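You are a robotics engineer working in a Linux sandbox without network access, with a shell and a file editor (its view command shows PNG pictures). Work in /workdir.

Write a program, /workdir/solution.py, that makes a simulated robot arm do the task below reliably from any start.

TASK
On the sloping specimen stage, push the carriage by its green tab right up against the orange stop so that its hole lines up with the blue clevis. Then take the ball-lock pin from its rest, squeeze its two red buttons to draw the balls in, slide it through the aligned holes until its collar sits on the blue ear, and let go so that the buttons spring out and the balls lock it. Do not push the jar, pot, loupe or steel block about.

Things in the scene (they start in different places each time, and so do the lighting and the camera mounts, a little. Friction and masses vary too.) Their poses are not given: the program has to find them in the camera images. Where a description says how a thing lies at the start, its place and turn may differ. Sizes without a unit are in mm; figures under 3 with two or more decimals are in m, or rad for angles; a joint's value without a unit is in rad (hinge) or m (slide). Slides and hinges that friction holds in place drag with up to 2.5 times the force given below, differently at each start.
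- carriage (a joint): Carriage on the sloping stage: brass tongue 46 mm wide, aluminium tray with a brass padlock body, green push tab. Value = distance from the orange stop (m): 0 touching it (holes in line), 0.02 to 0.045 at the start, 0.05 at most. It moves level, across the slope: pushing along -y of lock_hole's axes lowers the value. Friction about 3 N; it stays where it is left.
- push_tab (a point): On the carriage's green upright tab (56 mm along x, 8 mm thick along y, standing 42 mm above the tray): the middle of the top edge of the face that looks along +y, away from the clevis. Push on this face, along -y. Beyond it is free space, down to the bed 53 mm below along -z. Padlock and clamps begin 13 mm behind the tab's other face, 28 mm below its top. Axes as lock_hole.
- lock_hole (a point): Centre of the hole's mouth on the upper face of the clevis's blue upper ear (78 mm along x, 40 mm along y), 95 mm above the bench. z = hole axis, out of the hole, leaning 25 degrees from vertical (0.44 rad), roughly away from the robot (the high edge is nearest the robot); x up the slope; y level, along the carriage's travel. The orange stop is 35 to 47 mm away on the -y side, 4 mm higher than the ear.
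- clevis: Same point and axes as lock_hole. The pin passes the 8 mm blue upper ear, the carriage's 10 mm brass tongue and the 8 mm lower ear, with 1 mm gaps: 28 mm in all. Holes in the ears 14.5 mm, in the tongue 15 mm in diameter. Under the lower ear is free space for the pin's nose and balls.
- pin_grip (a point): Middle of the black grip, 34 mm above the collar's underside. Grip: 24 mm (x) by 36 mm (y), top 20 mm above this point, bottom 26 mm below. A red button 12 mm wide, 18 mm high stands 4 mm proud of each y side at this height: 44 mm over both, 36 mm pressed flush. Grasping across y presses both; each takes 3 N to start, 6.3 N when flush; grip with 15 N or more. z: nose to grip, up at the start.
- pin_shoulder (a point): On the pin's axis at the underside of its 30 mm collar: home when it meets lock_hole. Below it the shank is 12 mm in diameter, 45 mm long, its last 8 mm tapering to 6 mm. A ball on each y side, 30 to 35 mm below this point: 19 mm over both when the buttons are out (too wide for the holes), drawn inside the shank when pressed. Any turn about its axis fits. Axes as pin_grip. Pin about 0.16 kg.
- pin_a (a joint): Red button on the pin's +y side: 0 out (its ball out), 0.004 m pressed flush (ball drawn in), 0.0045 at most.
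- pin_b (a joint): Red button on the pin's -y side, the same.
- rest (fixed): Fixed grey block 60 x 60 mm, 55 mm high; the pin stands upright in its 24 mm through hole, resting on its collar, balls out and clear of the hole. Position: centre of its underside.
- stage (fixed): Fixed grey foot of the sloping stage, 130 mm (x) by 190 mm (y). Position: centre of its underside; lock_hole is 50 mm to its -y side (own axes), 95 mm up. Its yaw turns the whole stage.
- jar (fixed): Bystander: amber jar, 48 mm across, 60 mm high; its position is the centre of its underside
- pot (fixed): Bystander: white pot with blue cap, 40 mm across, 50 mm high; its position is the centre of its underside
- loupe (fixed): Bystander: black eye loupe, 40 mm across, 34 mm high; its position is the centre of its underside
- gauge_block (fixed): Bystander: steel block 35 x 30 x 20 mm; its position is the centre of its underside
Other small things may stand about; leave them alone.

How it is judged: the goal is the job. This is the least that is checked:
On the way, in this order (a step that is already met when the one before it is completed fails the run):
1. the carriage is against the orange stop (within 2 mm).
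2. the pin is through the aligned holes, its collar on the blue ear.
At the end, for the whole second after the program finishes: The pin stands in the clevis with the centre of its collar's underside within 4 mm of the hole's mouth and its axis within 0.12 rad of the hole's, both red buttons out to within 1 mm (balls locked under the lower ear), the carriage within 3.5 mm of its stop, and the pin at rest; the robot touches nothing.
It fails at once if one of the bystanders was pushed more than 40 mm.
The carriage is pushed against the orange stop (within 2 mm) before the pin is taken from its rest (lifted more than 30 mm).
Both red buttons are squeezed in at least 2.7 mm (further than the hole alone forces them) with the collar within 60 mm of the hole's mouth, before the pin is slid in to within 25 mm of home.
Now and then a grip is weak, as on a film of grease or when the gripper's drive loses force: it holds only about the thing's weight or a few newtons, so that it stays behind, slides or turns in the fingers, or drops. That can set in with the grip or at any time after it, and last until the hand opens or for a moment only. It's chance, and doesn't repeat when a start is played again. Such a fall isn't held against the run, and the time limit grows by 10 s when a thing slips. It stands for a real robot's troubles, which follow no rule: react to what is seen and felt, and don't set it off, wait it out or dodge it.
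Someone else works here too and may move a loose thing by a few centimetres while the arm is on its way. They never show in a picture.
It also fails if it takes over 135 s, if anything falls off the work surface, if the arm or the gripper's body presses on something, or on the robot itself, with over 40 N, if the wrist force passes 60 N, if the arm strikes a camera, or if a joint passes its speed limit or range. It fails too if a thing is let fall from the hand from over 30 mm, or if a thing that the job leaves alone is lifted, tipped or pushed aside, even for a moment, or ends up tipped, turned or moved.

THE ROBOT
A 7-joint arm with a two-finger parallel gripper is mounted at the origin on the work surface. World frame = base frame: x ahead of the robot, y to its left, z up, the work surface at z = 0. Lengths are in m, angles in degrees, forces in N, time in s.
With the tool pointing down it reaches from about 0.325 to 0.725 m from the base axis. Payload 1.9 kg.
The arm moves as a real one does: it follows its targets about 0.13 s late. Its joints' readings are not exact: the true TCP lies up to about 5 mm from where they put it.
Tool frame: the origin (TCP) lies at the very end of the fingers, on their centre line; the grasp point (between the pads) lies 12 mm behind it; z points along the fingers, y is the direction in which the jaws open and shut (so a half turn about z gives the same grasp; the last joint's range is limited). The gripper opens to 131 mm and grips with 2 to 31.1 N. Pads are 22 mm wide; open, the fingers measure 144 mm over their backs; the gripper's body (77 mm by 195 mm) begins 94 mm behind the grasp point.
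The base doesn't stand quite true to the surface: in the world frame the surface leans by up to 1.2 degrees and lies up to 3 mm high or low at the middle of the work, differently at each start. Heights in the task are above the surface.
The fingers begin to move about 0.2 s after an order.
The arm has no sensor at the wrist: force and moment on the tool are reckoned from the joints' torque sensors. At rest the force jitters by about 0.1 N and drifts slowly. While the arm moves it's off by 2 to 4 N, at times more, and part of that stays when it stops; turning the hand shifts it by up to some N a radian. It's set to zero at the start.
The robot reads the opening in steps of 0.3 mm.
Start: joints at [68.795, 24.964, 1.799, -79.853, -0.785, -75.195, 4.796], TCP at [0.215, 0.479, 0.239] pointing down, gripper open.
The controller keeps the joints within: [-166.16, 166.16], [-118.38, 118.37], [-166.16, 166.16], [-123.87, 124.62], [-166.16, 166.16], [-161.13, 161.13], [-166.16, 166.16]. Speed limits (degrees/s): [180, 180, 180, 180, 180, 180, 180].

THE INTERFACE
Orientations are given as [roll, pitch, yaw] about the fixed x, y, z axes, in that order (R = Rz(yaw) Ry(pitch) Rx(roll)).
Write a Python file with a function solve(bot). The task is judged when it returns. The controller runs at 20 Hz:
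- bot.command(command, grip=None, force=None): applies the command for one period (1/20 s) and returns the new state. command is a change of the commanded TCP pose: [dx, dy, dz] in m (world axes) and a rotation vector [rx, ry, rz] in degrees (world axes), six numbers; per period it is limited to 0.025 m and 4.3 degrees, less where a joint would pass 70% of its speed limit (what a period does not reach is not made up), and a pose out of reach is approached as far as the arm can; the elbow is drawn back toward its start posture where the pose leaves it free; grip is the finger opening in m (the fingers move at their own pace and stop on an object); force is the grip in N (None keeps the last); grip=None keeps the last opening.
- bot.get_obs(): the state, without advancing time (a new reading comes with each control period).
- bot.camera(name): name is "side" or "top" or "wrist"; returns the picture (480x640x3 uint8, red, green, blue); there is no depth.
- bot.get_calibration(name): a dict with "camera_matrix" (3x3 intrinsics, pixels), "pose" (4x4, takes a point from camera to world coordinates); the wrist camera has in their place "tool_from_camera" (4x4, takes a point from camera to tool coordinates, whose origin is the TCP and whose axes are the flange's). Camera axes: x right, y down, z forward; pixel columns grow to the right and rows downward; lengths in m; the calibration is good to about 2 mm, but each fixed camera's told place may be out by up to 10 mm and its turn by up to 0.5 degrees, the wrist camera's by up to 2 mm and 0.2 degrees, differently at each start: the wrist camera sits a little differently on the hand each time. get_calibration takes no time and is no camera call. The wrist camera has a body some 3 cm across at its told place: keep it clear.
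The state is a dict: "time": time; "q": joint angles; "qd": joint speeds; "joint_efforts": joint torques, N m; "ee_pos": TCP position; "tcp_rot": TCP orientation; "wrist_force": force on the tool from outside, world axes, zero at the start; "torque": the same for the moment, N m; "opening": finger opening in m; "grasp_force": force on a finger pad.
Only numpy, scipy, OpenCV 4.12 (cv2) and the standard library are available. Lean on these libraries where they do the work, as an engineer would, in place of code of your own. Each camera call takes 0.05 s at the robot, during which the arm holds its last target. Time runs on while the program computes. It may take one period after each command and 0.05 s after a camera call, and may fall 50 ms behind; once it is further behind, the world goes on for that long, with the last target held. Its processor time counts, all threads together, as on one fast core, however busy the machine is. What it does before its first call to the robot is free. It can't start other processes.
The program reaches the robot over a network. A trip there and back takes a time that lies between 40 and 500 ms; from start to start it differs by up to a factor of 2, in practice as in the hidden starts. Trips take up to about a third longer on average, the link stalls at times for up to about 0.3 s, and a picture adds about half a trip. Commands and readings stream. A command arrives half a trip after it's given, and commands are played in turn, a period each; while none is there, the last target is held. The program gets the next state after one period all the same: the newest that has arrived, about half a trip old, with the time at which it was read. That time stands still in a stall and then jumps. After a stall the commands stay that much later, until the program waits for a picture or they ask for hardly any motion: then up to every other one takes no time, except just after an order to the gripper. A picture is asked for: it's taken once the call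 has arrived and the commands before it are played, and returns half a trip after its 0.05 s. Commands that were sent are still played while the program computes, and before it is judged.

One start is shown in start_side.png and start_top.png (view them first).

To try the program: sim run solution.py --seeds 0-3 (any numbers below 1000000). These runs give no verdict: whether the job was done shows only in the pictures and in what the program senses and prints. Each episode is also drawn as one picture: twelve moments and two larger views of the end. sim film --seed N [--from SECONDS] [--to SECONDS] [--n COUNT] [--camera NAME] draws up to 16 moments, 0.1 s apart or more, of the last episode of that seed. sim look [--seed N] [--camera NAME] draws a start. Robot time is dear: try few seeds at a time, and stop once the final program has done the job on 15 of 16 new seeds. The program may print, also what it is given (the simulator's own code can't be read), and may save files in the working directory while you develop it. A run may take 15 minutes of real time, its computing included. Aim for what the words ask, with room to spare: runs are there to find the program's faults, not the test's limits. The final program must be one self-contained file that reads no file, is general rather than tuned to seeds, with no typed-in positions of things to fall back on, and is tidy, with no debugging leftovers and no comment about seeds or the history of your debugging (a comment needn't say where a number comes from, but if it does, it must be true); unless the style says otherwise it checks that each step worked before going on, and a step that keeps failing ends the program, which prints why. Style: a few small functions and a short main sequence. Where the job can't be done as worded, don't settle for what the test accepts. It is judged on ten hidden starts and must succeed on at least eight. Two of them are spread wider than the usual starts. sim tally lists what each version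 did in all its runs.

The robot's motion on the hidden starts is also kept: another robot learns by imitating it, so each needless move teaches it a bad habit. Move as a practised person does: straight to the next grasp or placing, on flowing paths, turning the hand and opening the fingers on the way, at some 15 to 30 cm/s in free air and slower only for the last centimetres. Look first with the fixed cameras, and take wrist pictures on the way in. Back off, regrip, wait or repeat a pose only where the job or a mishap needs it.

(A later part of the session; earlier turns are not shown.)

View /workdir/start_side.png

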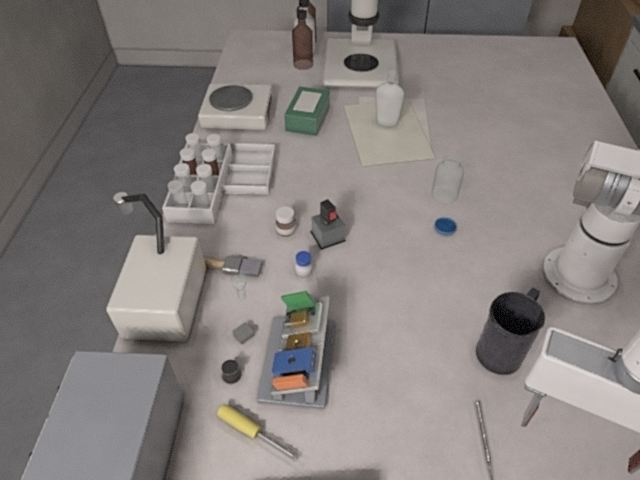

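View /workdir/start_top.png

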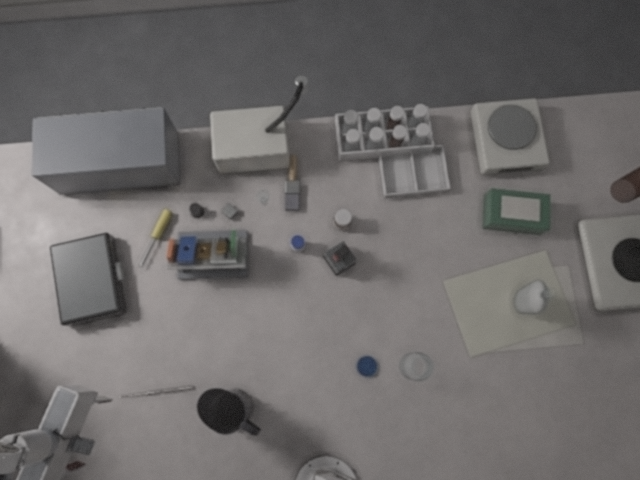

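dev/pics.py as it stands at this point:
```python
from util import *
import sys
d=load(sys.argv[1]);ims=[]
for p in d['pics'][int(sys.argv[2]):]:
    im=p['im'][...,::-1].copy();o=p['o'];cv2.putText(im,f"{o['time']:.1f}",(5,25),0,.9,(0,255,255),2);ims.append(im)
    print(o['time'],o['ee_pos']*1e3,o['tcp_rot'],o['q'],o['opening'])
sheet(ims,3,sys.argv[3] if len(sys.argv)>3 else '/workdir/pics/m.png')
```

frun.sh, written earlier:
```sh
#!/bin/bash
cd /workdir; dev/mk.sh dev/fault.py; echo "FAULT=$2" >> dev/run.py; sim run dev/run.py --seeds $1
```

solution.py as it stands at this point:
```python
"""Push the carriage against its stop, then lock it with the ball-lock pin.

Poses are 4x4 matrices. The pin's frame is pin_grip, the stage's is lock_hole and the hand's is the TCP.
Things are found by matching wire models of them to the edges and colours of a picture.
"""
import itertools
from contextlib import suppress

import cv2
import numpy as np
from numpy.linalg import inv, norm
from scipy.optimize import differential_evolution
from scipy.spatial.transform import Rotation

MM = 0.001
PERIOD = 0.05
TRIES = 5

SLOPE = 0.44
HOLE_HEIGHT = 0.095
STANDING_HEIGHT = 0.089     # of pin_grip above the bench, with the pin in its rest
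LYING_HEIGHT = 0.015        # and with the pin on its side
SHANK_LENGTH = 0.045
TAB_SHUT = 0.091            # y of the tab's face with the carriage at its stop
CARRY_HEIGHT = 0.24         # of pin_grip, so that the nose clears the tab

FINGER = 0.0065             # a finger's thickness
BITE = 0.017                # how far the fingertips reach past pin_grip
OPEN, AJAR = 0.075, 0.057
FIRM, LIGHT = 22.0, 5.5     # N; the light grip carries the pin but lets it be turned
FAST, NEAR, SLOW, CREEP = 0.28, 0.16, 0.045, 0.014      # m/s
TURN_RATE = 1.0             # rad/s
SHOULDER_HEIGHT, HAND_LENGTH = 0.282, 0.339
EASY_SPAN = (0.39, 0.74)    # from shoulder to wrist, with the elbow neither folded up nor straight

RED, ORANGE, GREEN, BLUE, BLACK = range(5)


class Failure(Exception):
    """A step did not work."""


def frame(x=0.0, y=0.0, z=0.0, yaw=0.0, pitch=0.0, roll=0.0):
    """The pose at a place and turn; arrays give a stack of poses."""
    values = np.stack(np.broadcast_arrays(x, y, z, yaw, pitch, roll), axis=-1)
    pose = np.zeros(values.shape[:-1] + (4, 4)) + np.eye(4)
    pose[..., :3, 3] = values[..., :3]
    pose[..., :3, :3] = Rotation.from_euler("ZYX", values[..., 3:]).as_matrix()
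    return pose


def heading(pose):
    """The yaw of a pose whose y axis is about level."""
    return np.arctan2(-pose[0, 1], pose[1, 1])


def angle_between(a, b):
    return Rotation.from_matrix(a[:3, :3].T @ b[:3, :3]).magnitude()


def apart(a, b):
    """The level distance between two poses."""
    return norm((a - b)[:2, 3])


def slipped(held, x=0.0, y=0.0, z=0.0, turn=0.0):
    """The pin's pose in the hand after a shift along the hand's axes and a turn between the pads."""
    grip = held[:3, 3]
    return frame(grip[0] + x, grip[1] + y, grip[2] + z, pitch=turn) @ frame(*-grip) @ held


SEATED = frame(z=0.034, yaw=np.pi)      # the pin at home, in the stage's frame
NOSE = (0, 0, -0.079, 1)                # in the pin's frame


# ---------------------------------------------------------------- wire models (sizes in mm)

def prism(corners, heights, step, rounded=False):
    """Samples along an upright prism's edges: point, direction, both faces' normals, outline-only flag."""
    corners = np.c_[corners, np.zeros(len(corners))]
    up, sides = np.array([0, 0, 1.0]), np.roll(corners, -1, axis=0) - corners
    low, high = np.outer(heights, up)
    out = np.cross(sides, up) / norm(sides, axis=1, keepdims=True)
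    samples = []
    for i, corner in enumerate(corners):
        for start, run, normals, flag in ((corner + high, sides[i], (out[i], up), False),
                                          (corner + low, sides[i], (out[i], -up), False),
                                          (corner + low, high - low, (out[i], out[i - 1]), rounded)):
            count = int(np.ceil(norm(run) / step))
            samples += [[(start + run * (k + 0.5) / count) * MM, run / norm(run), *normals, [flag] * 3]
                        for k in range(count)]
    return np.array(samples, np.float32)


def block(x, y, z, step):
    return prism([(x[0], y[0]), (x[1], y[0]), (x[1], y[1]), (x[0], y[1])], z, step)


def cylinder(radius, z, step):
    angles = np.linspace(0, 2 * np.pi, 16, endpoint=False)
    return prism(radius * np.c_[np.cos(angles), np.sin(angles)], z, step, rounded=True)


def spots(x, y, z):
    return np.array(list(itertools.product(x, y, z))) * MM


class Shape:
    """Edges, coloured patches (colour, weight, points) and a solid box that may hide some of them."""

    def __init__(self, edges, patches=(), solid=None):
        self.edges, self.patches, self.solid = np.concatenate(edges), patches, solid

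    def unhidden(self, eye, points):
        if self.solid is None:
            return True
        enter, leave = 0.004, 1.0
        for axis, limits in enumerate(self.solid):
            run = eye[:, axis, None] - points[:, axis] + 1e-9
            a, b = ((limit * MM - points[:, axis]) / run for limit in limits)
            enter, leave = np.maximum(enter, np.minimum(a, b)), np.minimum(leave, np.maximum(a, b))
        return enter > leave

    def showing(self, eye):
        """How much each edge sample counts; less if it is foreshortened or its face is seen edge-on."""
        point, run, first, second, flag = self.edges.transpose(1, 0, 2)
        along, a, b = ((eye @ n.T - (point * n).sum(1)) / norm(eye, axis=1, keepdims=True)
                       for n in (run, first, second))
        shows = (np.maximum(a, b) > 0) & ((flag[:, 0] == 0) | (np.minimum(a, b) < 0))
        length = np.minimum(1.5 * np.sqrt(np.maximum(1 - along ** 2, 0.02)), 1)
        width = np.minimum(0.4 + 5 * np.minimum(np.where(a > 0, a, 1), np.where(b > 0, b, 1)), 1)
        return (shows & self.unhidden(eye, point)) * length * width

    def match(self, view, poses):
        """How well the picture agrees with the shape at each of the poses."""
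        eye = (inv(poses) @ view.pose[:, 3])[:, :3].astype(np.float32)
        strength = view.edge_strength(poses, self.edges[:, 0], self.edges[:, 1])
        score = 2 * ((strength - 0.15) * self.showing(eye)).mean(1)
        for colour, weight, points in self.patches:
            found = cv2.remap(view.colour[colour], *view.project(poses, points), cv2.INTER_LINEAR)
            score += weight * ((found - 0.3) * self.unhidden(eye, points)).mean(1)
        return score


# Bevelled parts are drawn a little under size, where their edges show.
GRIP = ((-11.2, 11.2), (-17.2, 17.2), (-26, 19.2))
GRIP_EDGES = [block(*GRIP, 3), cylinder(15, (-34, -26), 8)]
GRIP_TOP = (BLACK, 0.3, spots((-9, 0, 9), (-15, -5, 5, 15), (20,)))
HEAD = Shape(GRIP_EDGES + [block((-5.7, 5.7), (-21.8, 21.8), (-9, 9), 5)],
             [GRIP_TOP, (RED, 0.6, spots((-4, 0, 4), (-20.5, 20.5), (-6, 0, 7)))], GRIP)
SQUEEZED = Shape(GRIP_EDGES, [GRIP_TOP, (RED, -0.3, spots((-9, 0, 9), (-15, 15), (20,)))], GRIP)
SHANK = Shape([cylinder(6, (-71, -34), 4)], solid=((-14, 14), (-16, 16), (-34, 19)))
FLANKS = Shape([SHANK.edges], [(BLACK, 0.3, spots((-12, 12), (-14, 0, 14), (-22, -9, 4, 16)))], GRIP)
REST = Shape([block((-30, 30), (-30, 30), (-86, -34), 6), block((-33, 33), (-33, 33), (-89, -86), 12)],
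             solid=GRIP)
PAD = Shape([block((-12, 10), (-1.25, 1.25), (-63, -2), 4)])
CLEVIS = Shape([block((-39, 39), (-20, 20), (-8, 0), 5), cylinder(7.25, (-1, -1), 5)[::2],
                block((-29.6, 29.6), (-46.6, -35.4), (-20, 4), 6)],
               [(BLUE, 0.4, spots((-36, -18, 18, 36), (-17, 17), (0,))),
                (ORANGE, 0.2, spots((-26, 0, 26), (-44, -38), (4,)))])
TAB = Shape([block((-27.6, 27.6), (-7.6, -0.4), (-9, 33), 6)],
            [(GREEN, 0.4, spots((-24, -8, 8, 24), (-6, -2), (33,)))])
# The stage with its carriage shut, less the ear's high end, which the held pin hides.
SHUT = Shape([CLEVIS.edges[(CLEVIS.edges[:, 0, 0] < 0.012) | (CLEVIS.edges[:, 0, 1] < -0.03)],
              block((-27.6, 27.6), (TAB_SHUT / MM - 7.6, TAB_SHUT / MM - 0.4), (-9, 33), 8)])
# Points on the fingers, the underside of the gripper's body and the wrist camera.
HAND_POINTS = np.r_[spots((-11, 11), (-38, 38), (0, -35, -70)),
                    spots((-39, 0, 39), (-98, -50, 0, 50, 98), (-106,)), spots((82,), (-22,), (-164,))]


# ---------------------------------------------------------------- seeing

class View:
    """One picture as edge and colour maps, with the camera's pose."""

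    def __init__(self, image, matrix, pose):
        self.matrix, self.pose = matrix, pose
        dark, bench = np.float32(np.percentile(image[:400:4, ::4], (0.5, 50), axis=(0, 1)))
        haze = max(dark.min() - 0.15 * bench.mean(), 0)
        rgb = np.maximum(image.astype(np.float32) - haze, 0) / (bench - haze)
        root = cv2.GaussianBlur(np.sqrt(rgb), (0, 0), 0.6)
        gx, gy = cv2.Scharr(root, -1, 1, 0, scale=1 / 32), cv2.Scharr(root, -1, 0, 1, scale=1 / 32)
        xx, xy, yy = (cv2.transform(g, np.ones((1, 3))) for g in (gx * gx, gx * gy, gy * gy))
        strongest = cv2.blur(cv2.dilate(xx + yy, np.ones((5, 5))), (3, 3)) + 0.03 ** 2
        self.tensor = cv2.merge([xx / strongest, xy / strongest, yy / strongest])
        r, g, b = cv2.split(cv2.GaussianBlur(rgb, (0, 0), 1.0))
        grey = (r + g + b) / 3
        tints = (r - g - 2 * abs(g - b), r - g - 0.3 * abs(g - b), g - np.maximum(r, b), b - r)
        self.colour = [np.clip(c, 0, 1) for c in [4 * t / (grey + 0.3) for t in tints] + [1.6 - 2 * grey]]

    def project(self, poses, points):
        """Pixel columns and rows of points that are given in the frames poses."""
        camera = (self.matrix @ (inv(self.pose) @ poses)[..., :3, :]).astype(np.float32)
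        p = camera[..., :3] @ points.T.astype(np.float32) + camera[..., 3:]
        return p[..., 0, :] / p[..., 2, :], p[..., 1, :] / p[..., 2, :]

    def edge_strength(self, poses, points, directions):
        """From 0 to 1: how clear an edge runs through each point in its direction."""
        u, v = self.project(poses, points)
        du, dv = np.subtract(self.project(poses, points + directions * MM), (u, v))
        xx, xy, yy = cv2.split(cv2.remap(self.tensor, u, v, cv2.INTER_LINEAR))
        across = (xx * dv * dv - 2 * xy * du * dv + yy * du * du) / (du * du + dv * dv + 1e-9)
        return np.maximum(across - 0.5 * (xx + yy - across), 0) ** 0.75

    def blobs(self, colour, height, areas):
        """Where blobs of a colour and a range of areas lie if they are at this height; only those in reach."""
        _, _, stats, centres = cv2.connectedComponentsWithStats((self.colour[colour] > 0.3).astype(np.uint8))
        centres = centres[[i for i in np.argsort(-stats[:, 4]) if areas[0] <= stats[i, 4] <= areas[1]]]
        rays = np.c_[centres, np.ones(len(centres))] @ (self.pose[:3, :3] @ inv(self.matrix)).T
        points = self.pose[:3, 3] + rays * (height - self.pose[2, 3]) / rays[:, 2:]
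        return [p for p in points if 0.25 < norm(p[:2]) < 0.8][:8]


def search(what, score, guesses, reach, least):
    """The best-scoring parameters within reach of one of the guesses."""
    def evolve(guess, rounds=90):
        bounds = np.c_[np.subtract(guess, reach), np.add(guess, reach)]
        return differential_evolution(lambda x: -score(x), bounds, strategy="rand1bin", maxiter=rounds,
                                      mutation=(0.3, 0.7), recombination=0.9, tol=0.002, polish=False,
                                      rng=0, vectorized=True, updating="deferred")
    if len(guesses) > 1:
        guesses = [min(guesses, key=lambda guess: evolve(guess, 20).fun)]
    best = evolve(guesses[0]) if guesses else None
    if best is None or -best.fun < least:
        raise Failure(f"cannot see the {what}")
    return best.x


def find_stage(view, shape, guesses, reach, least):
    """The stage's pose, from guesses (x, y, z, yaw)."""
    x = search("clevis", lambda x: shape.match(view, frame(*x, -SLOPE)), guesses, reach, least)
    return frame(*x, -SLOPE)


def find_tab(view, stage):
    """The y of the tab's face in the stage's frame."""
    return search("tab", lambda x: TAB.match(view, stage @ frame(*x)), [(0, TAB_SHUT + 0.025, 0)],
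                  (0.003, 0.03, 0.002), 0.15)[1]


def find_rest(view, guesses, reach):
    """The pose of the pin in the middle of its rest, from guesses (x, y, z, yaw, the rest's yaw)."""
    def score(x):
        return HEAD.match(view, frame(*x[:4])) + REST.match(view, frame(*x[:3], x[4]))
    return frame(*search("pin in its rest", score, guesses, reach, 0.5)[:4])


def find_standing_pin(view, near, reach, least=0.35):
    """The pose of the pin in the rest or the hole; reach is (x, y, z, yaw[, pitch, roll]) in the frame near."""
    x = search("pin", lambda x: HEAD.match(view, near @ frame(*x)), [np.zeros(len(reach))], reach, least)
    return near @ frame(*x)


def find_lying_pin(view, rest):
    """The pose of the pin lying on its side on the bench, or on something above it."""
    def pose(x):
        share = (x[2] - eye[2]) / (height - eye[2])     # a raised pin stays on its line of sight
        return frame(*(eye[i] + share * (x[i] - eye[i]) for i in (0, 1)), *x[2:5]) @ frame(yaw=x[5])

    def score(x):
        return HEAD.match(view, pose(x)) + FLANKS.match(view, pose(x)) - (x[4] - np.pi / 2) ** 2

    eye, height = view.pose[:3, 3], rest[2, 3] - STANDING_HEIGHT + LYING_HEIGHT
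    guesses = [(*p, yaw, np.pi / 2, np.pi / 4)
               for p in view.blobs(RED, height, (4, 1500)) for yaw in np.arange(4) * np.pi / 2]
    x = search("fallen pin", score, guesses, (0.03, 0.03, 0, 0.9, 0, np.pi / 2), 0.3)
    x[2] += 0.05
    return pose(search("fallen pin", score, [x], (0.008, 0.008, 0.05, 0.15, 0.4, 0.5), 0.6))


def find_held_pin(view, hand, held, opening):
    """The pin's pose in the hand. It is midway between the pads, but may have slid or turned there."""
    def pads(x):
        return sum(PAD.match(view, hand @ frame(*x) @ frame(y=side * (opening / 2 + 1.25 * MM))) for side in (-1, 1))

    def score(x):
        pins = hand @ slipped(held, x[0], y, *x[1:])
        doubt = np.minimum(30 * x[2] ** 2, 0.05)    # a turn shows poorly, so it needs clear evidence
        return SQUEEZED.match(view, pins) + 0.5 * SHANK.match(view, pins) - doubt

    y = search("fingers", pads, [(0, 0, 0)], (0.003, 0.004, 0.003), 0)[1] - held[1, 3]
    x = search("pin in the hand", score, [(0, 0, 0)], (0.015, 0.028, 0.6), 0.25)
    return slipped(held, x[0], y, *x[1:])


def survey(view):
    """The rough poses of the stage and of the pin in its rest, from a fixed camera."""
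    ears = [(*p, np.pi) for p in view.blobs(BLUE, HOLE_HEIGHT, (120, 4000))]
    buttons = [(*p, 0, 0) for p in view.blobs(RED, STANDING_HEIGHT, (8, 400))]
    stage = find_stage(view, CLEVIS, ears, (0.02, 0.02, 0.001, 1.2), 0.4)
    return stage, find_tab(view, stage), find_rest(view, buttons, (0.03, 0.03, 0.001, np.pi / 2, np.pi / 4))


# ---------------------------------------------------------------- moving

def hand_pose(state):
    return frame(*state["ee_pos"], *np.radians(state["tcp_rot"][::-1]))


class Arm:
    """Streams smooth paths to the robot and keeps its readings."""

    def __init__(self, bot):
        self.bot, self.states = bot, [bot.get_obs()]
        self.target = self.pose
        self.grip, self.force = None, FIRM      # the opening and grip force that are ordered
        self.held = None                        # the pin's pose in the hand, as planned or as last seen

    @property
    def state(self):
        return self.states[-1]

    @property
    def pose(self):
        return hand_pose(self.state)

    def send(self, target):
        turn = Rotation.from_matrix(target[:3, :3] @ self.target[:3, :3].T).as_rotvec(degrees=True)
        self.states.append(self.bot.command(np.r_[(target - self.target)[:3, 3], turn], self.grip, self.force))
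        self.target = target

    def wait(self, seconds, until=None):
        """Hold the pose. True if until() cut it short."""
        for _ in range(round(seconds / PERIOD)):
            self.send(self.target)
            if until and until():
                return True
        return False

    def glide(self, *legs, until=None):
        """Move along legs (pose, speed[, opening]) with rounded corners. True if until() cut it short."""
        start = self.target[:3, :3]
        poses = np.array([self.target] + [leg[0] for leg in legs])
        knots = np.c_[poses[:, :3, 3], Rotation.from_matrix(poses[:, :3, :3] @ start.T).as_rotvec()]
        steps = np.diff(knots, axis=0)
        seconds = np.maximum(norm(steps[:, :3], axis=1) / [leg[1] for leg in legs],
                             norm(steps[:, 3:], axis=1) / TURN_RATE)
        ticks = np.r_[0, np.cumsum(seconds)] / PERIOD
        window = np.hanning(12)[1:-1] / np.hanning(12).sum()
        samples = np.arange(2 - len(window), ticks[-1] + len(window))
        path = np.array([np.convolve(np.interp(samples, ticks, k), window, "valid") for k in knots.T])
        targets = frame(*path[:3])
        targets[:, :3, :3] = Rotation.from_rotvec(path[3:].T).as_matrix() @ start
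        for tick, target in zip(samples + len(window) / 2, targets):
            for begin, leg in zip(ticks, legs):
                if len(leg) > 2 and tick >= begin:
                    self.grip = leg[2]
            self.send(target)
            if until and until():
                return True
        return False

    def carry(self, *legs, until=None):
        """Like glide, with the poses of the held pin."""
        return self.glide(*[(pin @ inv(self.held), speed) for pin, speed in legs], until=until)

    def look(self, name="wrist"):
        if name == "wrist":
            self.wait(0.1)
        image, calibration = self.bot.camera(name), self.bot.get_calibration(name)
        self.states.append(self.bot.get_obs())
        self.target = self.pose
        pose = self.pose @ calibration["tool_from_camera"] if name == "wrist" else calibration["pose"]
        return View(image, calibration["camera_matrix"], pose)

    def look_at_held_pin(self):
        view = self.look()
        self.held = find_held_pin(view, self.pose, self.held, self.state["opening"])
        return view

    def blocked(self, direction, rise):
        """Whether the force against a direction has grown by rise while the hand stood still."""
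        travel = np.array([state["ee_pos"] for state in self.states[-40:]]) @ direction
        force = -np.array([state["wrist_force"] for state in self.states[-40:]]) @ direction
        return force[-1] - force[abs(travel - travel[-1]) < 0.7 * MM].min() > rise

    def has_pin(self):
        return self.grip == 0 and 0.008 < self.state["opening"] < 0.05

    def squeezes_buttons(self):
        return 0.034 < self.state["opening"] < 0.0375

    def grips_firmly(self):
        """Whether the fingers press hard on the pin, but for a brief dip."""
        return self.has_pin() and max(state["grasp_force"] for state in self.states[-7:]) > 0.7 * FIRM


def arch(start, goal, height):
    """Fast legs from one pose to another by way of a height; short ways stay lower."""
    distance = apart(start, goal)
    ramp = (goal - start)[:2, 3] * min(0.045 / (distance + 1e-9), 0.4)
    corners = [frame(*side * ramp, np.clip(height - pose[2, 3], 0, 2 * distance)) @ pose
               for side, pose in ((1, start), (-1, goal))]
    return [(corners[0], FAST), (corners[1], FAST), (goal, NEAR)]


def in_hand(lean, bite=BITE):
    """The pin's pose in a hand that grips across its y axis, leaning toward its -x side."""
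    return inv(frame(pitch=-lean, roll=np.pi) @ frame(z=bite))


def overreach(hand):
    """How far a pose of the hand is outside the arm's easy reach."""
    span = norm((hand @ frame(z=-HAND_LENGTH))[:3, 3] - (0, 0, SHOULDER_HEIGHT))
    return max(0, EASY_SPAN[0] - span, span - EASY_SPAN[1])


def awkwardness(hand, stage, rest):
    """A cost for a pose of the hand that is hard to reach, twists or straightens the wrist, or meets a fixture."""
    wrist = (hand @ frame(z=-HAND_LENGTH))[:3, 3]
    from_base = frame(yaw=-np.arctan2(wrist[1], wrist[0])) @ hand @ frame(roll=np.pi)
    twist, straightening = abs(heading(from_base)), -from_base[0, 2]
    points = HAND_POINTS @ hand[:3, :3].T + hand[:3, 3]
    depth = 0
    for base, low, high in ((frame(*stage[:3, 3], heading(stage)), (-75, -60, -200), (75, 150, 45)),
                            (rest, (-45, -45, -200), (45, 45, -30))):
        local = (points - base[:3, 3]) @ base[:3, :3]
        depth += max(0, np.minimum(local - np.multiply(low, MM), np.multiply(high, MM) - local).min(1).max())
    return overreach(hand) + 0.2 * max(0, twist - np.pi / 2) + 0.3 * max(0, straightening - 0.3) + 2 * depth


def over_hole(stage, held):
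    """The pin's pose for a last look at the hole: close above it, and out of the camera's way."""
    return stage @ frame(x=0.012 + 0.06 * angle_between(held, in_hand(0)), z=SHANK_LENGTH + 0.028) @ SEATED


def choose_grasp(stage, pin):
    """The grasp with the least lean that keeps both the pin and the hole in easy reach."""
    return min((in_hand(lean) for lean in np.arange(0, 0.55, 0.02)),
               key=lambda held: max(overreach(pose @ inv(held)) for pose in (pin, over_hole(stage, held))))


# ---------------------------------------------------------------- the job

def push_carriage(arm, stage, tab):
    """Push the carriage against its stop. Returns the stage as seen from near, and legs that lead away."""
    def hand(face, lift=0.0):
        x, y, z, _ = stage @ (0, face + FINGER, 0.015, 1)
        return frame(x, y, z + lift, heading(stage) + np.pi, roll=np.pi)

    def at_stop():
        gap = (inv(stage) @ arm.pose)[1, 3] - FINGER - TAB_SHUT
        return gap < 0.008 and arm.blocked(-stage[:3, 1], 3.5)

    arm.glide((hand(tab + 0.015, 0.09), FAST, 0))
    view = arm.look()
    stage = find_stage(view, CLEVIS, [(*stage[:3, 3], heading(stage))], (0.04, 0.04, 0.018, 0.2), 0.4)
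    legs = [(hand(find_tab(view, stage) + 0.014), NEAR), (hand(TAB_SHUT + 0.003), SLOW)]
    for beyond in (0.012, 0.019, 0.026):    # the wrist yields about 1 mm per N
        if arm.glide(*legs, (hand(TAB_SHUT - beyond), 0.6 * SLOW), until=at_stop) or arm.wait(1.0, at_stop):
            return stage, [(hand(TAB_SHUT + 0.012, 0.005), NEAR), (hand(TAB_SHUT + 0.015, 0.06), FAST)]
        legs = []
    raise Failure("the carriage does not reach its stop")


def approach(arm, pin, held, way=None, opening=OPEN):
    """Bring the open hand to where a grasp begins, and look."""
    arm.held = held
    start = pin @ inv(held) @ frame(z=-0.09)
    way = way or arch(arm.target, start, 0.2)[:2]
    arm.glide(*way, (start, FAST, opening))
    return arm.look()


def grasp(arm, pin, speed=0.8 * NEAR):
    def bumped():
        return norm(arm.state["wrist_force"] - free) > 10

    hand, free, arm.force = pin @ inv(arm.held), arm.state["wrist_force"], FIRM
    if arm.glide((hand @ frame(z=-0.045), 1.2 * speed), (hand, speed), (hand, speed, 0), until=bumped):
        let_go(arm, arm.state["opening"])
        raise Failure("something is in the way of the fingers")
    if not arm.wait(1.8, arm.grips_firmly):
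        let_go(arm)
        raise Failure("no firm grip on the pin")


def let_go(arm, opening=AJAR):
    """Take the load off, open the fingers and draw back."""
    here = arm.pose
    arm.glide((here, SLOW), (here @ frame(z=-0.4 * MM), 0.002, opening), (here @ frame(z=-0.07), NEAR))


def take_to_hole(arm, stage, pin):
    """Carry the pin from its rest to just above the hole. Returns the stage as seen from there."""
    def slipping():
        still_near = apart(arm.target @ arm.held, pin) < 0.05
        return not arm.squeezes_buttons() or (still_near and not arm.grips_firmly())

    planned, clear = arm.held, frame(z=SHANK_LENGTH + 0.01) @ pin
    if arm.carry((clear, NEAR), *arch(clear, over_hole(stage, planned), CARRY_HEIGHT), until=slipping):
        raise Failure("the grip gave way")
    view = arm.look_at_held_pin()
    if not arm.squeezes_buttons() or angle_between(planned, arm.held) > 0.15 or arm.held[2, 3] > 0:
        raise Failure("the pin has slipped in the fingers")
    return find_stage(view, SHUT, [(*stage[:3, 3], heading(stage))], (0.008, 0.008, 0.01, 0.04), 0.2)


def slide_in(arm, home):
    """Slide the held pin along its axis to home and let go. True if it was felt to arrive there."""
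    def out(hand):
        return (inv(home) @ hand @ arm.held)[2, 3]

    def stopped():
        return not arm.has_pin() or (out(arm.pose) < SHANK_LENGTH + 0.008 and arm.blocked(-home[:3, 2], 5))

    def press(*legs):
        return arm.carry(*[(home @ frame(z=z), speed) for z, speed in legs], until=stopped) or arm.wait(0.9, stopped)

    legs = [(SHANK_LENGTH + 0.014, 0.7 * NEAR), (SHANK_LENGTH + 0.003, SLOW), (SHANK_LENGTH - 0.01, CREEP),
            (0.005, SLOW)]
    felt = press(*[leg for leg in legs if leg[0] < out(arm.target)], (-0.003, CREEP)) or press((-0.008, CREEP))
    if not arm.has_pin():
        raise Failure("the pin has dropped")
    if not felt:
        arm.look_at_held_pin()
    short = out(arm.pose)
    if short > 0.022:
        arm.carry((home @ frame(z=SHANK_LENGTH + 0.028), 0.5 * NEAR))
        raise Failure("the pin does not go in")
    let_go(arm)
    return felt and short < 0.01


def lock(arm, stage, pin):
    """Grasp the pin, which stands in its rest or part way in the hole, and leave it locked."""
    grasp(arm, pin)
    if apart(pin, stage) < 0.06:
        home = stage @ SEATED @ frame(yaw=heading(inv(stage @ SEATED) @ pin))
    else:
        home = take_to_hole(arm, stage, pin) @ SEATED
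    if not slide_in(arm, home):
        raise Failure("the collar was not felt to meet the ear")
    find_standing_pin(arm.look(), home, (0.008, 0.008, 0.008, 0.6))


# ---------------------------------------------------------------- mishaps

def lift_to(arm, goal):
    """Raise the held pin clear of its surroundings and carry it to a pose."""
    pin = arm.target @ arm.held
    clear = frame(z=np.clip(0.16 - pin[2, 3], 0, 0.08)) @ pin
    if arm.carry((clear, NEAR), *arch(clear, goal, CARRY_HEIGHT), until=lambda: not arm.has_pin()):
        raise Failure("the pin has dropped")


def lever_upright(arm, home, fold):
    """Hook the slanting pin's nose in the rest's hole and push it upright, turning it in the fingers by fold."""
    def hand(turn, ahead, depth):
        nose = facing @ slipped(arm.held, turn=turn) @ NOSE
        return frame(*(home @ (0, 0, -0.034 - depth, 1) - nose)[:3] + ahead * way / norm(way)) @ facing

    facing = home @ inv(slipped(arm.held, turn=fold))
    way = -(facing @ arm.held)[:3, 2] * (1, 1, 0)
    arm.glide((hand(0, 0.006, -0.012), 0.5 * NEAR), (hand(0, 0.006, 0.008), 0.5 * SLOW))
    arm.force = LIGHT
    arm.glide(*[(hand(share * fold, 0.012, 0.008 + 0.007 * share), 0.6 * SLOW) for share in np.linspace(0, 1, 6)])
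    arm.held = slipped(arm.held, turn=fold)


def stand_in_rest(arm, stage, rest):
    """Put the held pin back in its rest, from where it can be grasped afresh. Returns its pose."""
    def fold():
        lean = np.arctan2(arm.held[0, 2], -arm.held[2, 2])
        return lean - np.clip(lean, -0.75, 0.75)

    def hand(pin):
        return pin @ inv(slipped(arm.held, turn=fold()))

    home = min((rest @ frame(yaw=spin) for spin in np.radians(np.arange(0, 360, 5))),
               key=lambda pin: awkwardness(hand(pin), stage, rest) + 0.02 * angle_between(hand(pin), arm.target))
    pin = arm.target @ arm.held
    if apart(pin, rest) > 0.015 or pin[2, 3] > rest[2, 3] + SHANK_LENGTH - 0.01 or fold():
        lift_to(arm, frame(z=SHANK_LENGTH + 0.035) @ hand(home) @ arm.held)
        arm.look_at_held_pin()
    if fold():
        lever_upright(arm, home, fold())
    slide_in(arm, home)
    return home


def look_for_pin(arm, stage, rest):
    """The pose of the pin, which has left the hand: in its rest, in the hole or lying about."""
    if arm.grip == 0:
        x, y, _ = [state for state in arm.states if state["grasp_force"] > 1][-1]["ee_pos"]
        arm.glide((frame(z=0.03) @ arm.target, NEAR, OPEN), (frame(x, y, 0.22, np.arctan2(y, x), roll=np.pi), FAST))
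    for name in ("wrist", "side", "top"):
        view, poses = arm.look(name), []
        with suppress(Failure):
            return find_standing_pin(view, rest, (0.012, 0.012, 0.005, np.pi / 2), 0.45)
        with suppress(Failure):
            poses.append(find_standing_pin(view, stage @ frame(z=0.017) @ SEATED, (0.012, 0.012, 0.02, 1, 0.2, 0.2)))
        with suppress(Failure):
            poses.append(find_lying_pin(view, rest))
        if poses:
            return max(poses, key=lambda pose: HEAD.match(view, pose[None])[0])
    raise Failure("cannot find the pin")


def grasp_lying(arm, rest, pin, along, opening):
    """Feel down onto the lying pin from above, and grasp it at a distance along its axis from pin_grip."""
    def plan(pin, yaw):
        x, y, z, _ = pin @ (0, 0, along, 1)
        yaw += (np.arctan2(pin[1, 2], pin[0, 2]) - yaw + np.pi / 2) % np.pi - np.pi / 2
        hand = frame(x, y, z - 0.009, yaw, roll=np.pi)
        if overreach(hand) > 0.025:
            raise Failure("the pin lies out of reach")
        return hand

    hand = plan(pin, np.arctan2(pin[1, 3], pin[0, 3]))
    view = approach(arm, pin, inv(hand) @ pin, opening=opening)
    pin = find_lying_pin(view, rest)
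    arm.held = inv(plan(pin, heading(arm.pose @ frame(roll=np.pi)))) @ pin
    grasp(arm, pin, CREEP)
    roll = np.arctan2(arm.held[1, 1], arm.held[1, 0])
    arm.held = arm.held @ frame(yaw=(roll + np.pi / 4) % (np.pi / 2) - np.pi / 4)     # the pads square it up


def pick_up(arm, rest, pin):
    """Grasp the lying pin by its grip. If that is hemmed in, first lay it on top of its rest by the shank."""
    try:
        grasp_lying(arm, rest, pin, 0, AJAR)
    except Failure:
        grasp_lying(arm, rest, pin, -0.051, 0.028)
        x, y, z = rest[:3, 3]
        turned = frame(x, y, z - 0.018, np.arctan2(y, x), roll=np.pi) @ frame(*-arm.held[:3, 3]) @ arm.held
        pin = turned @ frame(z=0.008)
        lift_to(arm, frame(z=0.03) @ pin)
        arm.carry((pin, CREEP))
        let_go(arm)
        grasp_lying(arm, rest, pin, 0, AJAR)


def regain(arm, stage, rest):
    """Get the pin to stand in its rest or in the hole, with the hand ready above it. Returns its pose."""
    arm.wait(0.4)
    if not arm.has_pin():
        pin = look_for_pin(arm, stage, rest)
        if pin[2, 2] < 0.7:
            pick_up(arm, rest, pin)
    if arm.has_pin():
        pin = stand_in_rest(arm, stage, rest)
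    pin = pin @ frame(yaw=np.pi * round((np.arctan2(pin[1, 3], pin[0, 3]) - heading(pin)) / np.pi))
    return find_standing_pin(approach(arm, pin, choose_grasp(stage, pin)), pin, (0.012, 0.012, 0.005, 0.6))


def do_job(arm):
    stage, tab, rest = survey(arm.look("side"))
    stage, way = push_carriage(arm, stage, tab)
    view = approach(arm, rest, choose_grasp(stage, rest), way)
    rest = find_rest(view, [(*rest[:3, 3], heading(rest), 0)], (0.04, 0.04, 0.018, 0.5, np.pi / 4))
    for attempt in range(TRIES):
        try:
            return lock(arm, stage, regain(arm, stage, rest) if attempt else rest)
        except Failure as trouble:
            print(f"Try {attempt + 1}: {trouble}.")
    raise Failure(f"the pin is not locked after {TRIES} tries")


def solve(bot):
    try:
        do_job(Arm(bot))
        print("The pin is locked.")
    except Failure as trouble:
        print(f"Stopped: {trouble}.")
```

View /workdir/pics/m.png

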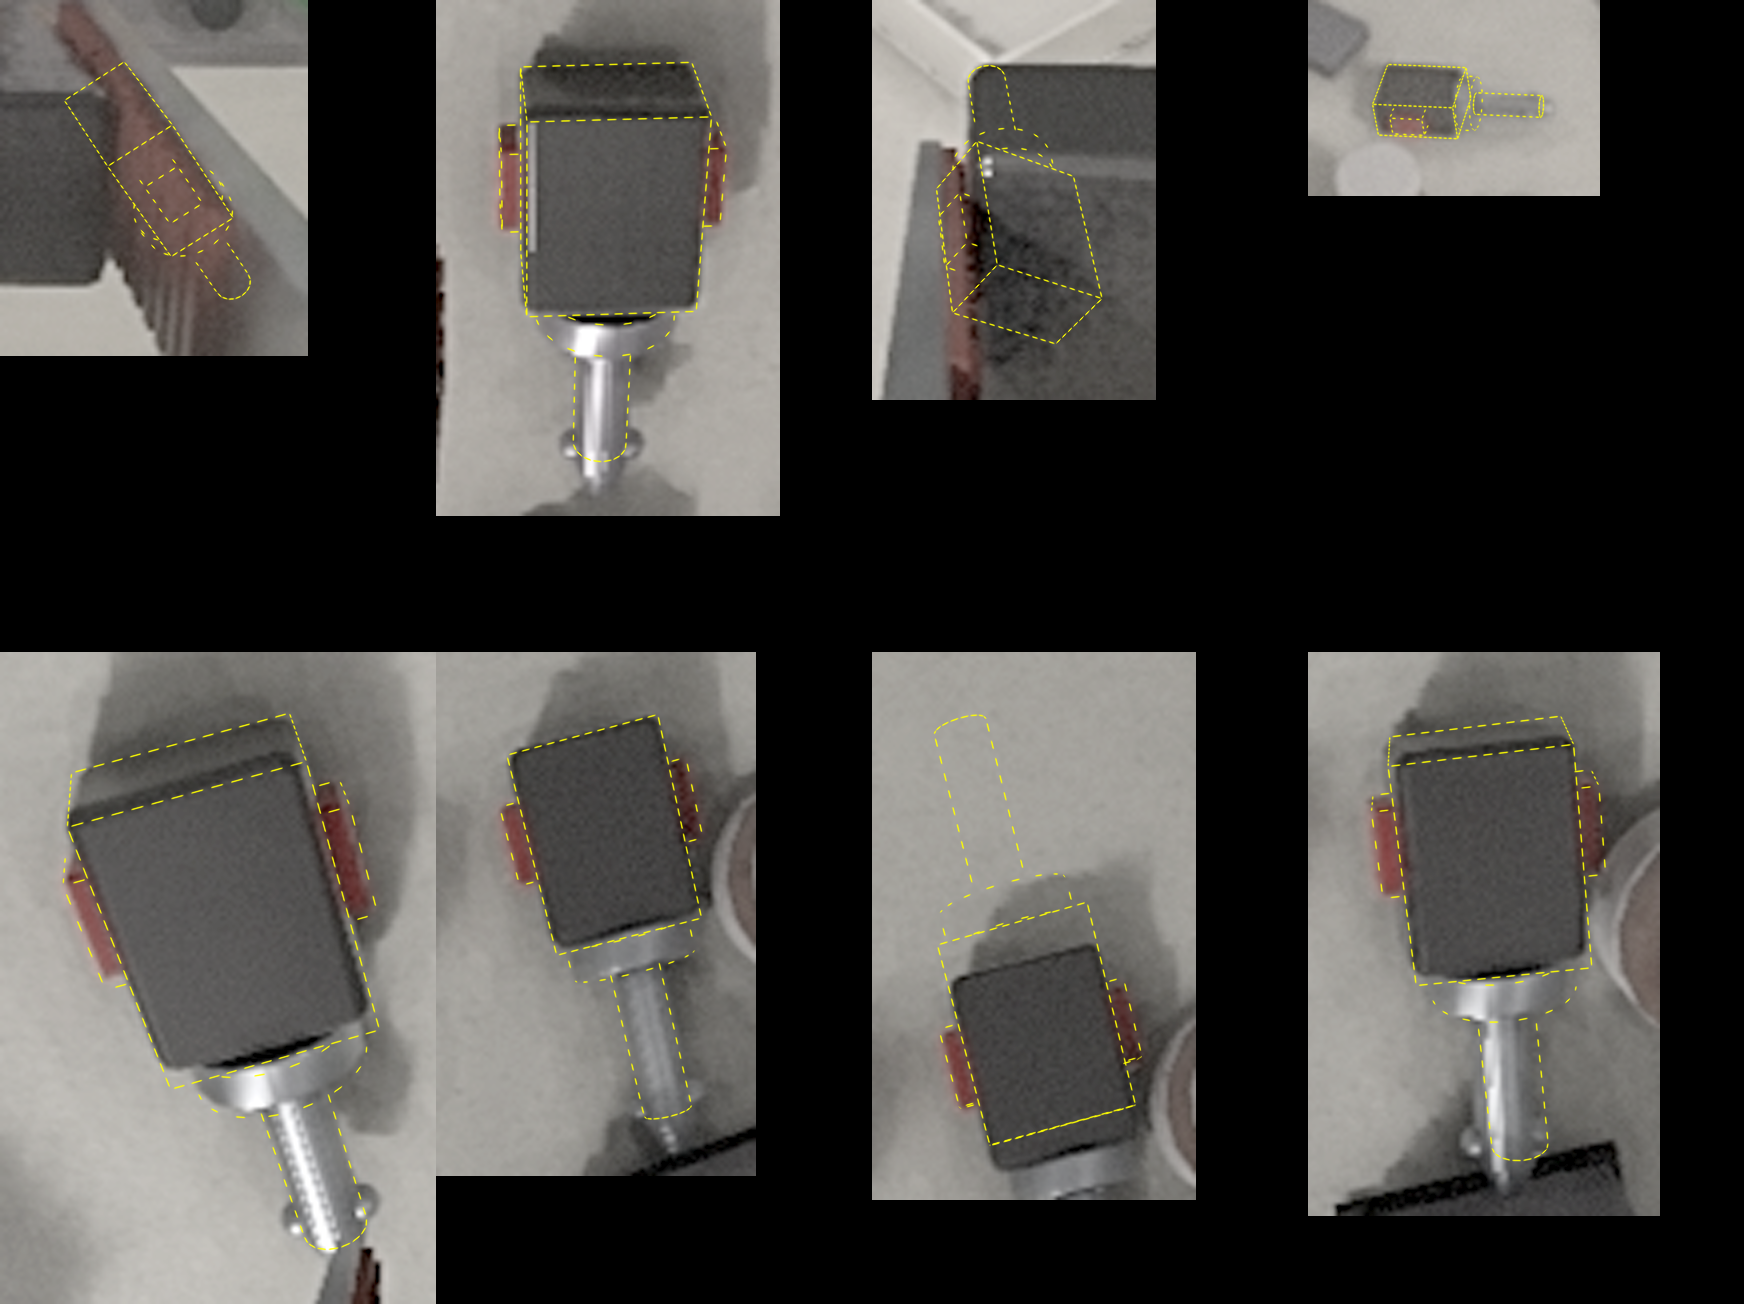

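```bash
cd /workdir && python3 - <<'E'
s=open('solution.py').read()
s=s.replace("def find_lying_pin(view, rest):","def find_lying_pin(view, rest, least):")
s=s.replace("(0.008, 0.008, 0.05, 0.15, 0.4, 0.5), 0.6))","(0.008, 0.008, 0.05, 0.15, 0.4, 0.5), least))")
s=s.replace('''    for name in ("wrist", "side", "top"):''','''    for name, least in (("wrist", 0.75), ("side", 0.55), ("top", 0.55)):''')
s=s.replace("poses.append(find_lying_pin(view, rest))","poses.append(find_lying_pin(view, rest, least))")
s=s.replace("pin = find_lying_pin(view, rest)","pin = find_lying_pin(view, rest, 0.7)")
open('solution.py','w').write(s)
E
dev/frun.sh 12 "('drop',14)"
```

```text
seed 12: ran (91.47 s, 12.95 s of it while the program computed)
  peaks (forces smoothed over 0.04 s; joint_speed as a share of its limit): {'wrist_N': 41.92, 'joint_speed': 0.43}
  printed:
    log r23
    Try 1: the grip gave way.
    Try 2: the pin has dropped.
    Try 3: no firm grip on the pin.
    Try 4: cannot see the pin.
    Try 5: the pin has dropped.
    Stopped: the pin is not locked after 5 tries.
seed 12 drawn, picture: /workdir/pics/film_29_12.png
1 run
```

View /workdir/pics/film_29_12.png

```bash
cd /workdir/dev && python3 pics.py r23 3
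```

View /workdir/pics/m.png

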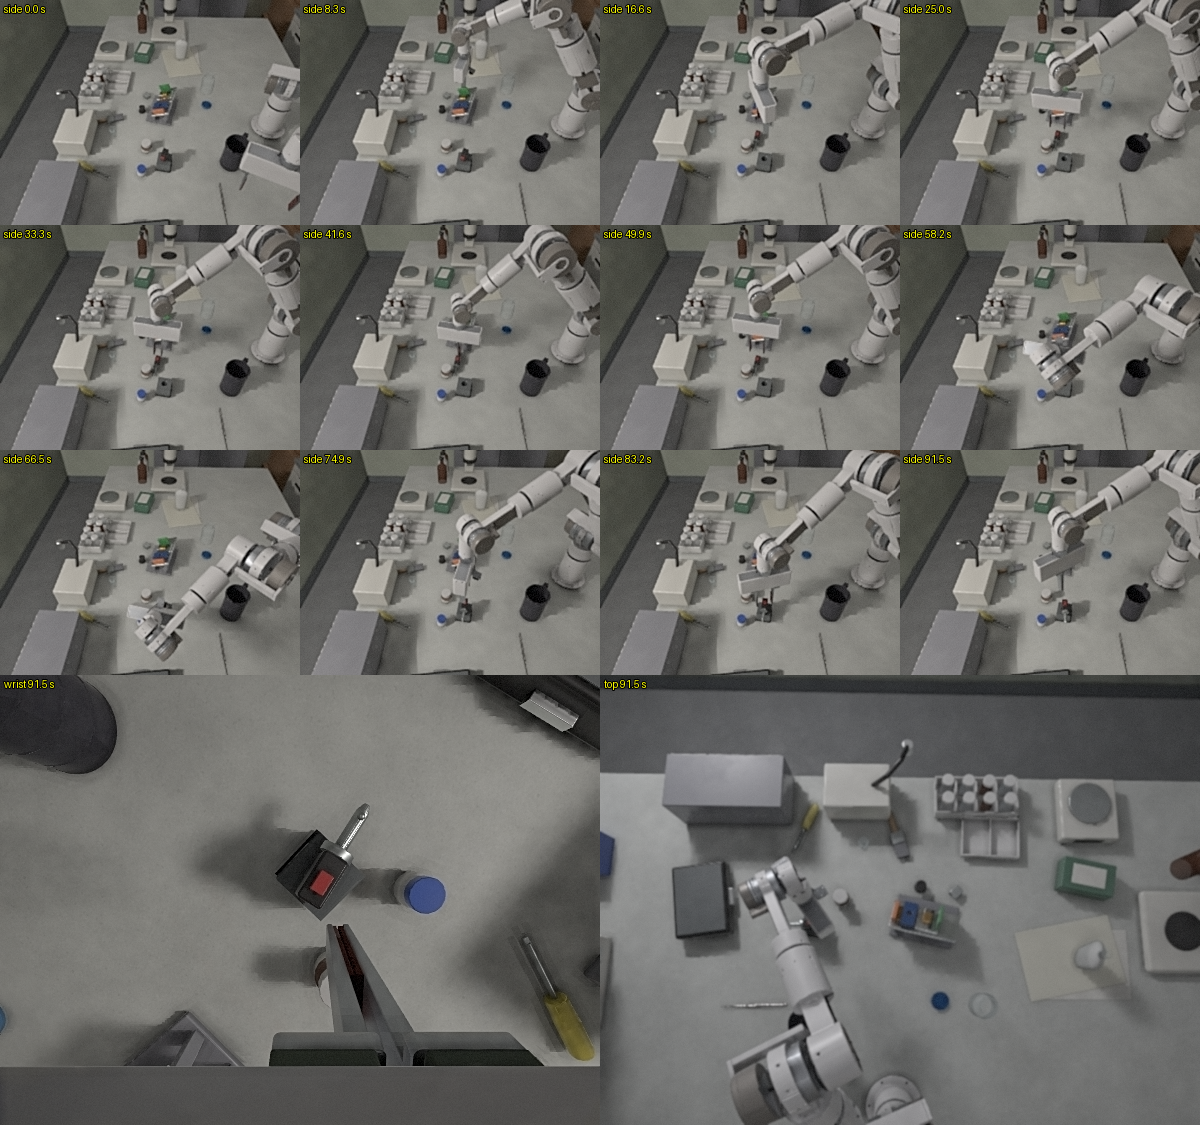

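```text
17.1333 [520.5 212.3 220.2] [180.   -0.   22.2] [ 18.9  28.7  11.4 -76.6  -5.7 -75.2   8.2] 0.075076
19.9333 [520.3 212.7 219.7] [180.    0.   22.2] [ 19.   28.7  11.4 -76.6  -5.6 -75.2   8.2] 0.075076
23.7917 [545.8 124.2 124.9] [180.   -0.   81.7] [  8.8  33.   12.2 -86.1  -7.5 -61.7 -59. ] 0.056992
26.6 [553.2 174.2 126.6] [-180.     0.    81.6] [ 15.1  35.8   9.9 -80.8  -6.5 -64.  -55.6] 0.027948
43.5833 [539.3  51.6  75.6] [180.   -0.   79.5] [  9.1  36.8   0.5 -89.5  -0.4 -53.7 -69.7] 0.056992
47.825 [548.6  97.   99.2] [180.   -0.   80.2] [ 12.8  36.4   1.8 -85.4  -1.2 -58.2 -65.3] 0.056992
59.1333 [512.4 237.3 165. ] [-180.    43.    78.5] [  41.3   61.8    3.   -42.4  -27.6 -111.2  -36.7] 0.023837999999999998
70.4083 [512.3 243.8 164.8] [-180.    -1.1  -11.4] [ 32.3  34.4  -4.2 -78.    1.8 -66.8  39.6] 0.075076
71.7667 [512.2 243.6 164.3] [180.   -1.1 -11.4] [ 31.6  34.1  -3.  -78.3   1.1 -66.7  40.1] 0.075076
73.3667 [512.2 243.7 164.4] [180.   -1.1 -11.4] [ 31.6  34.1  -3.  -78.3   1.  -66.7  40.1] 0.075076
75.1 [512.2 243.7 164.4] [180.   -1.1 -11.4] [ 31.6  34.1  -3.  -78.3   1.  -66.7  40.1] 0.075076
79.5583 [494.  253.9  99.8] [180.    0.   88.1] [ 23.   34.2  12.4 -88.7  -8.2 -58.  -50.4] 0.056992
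```

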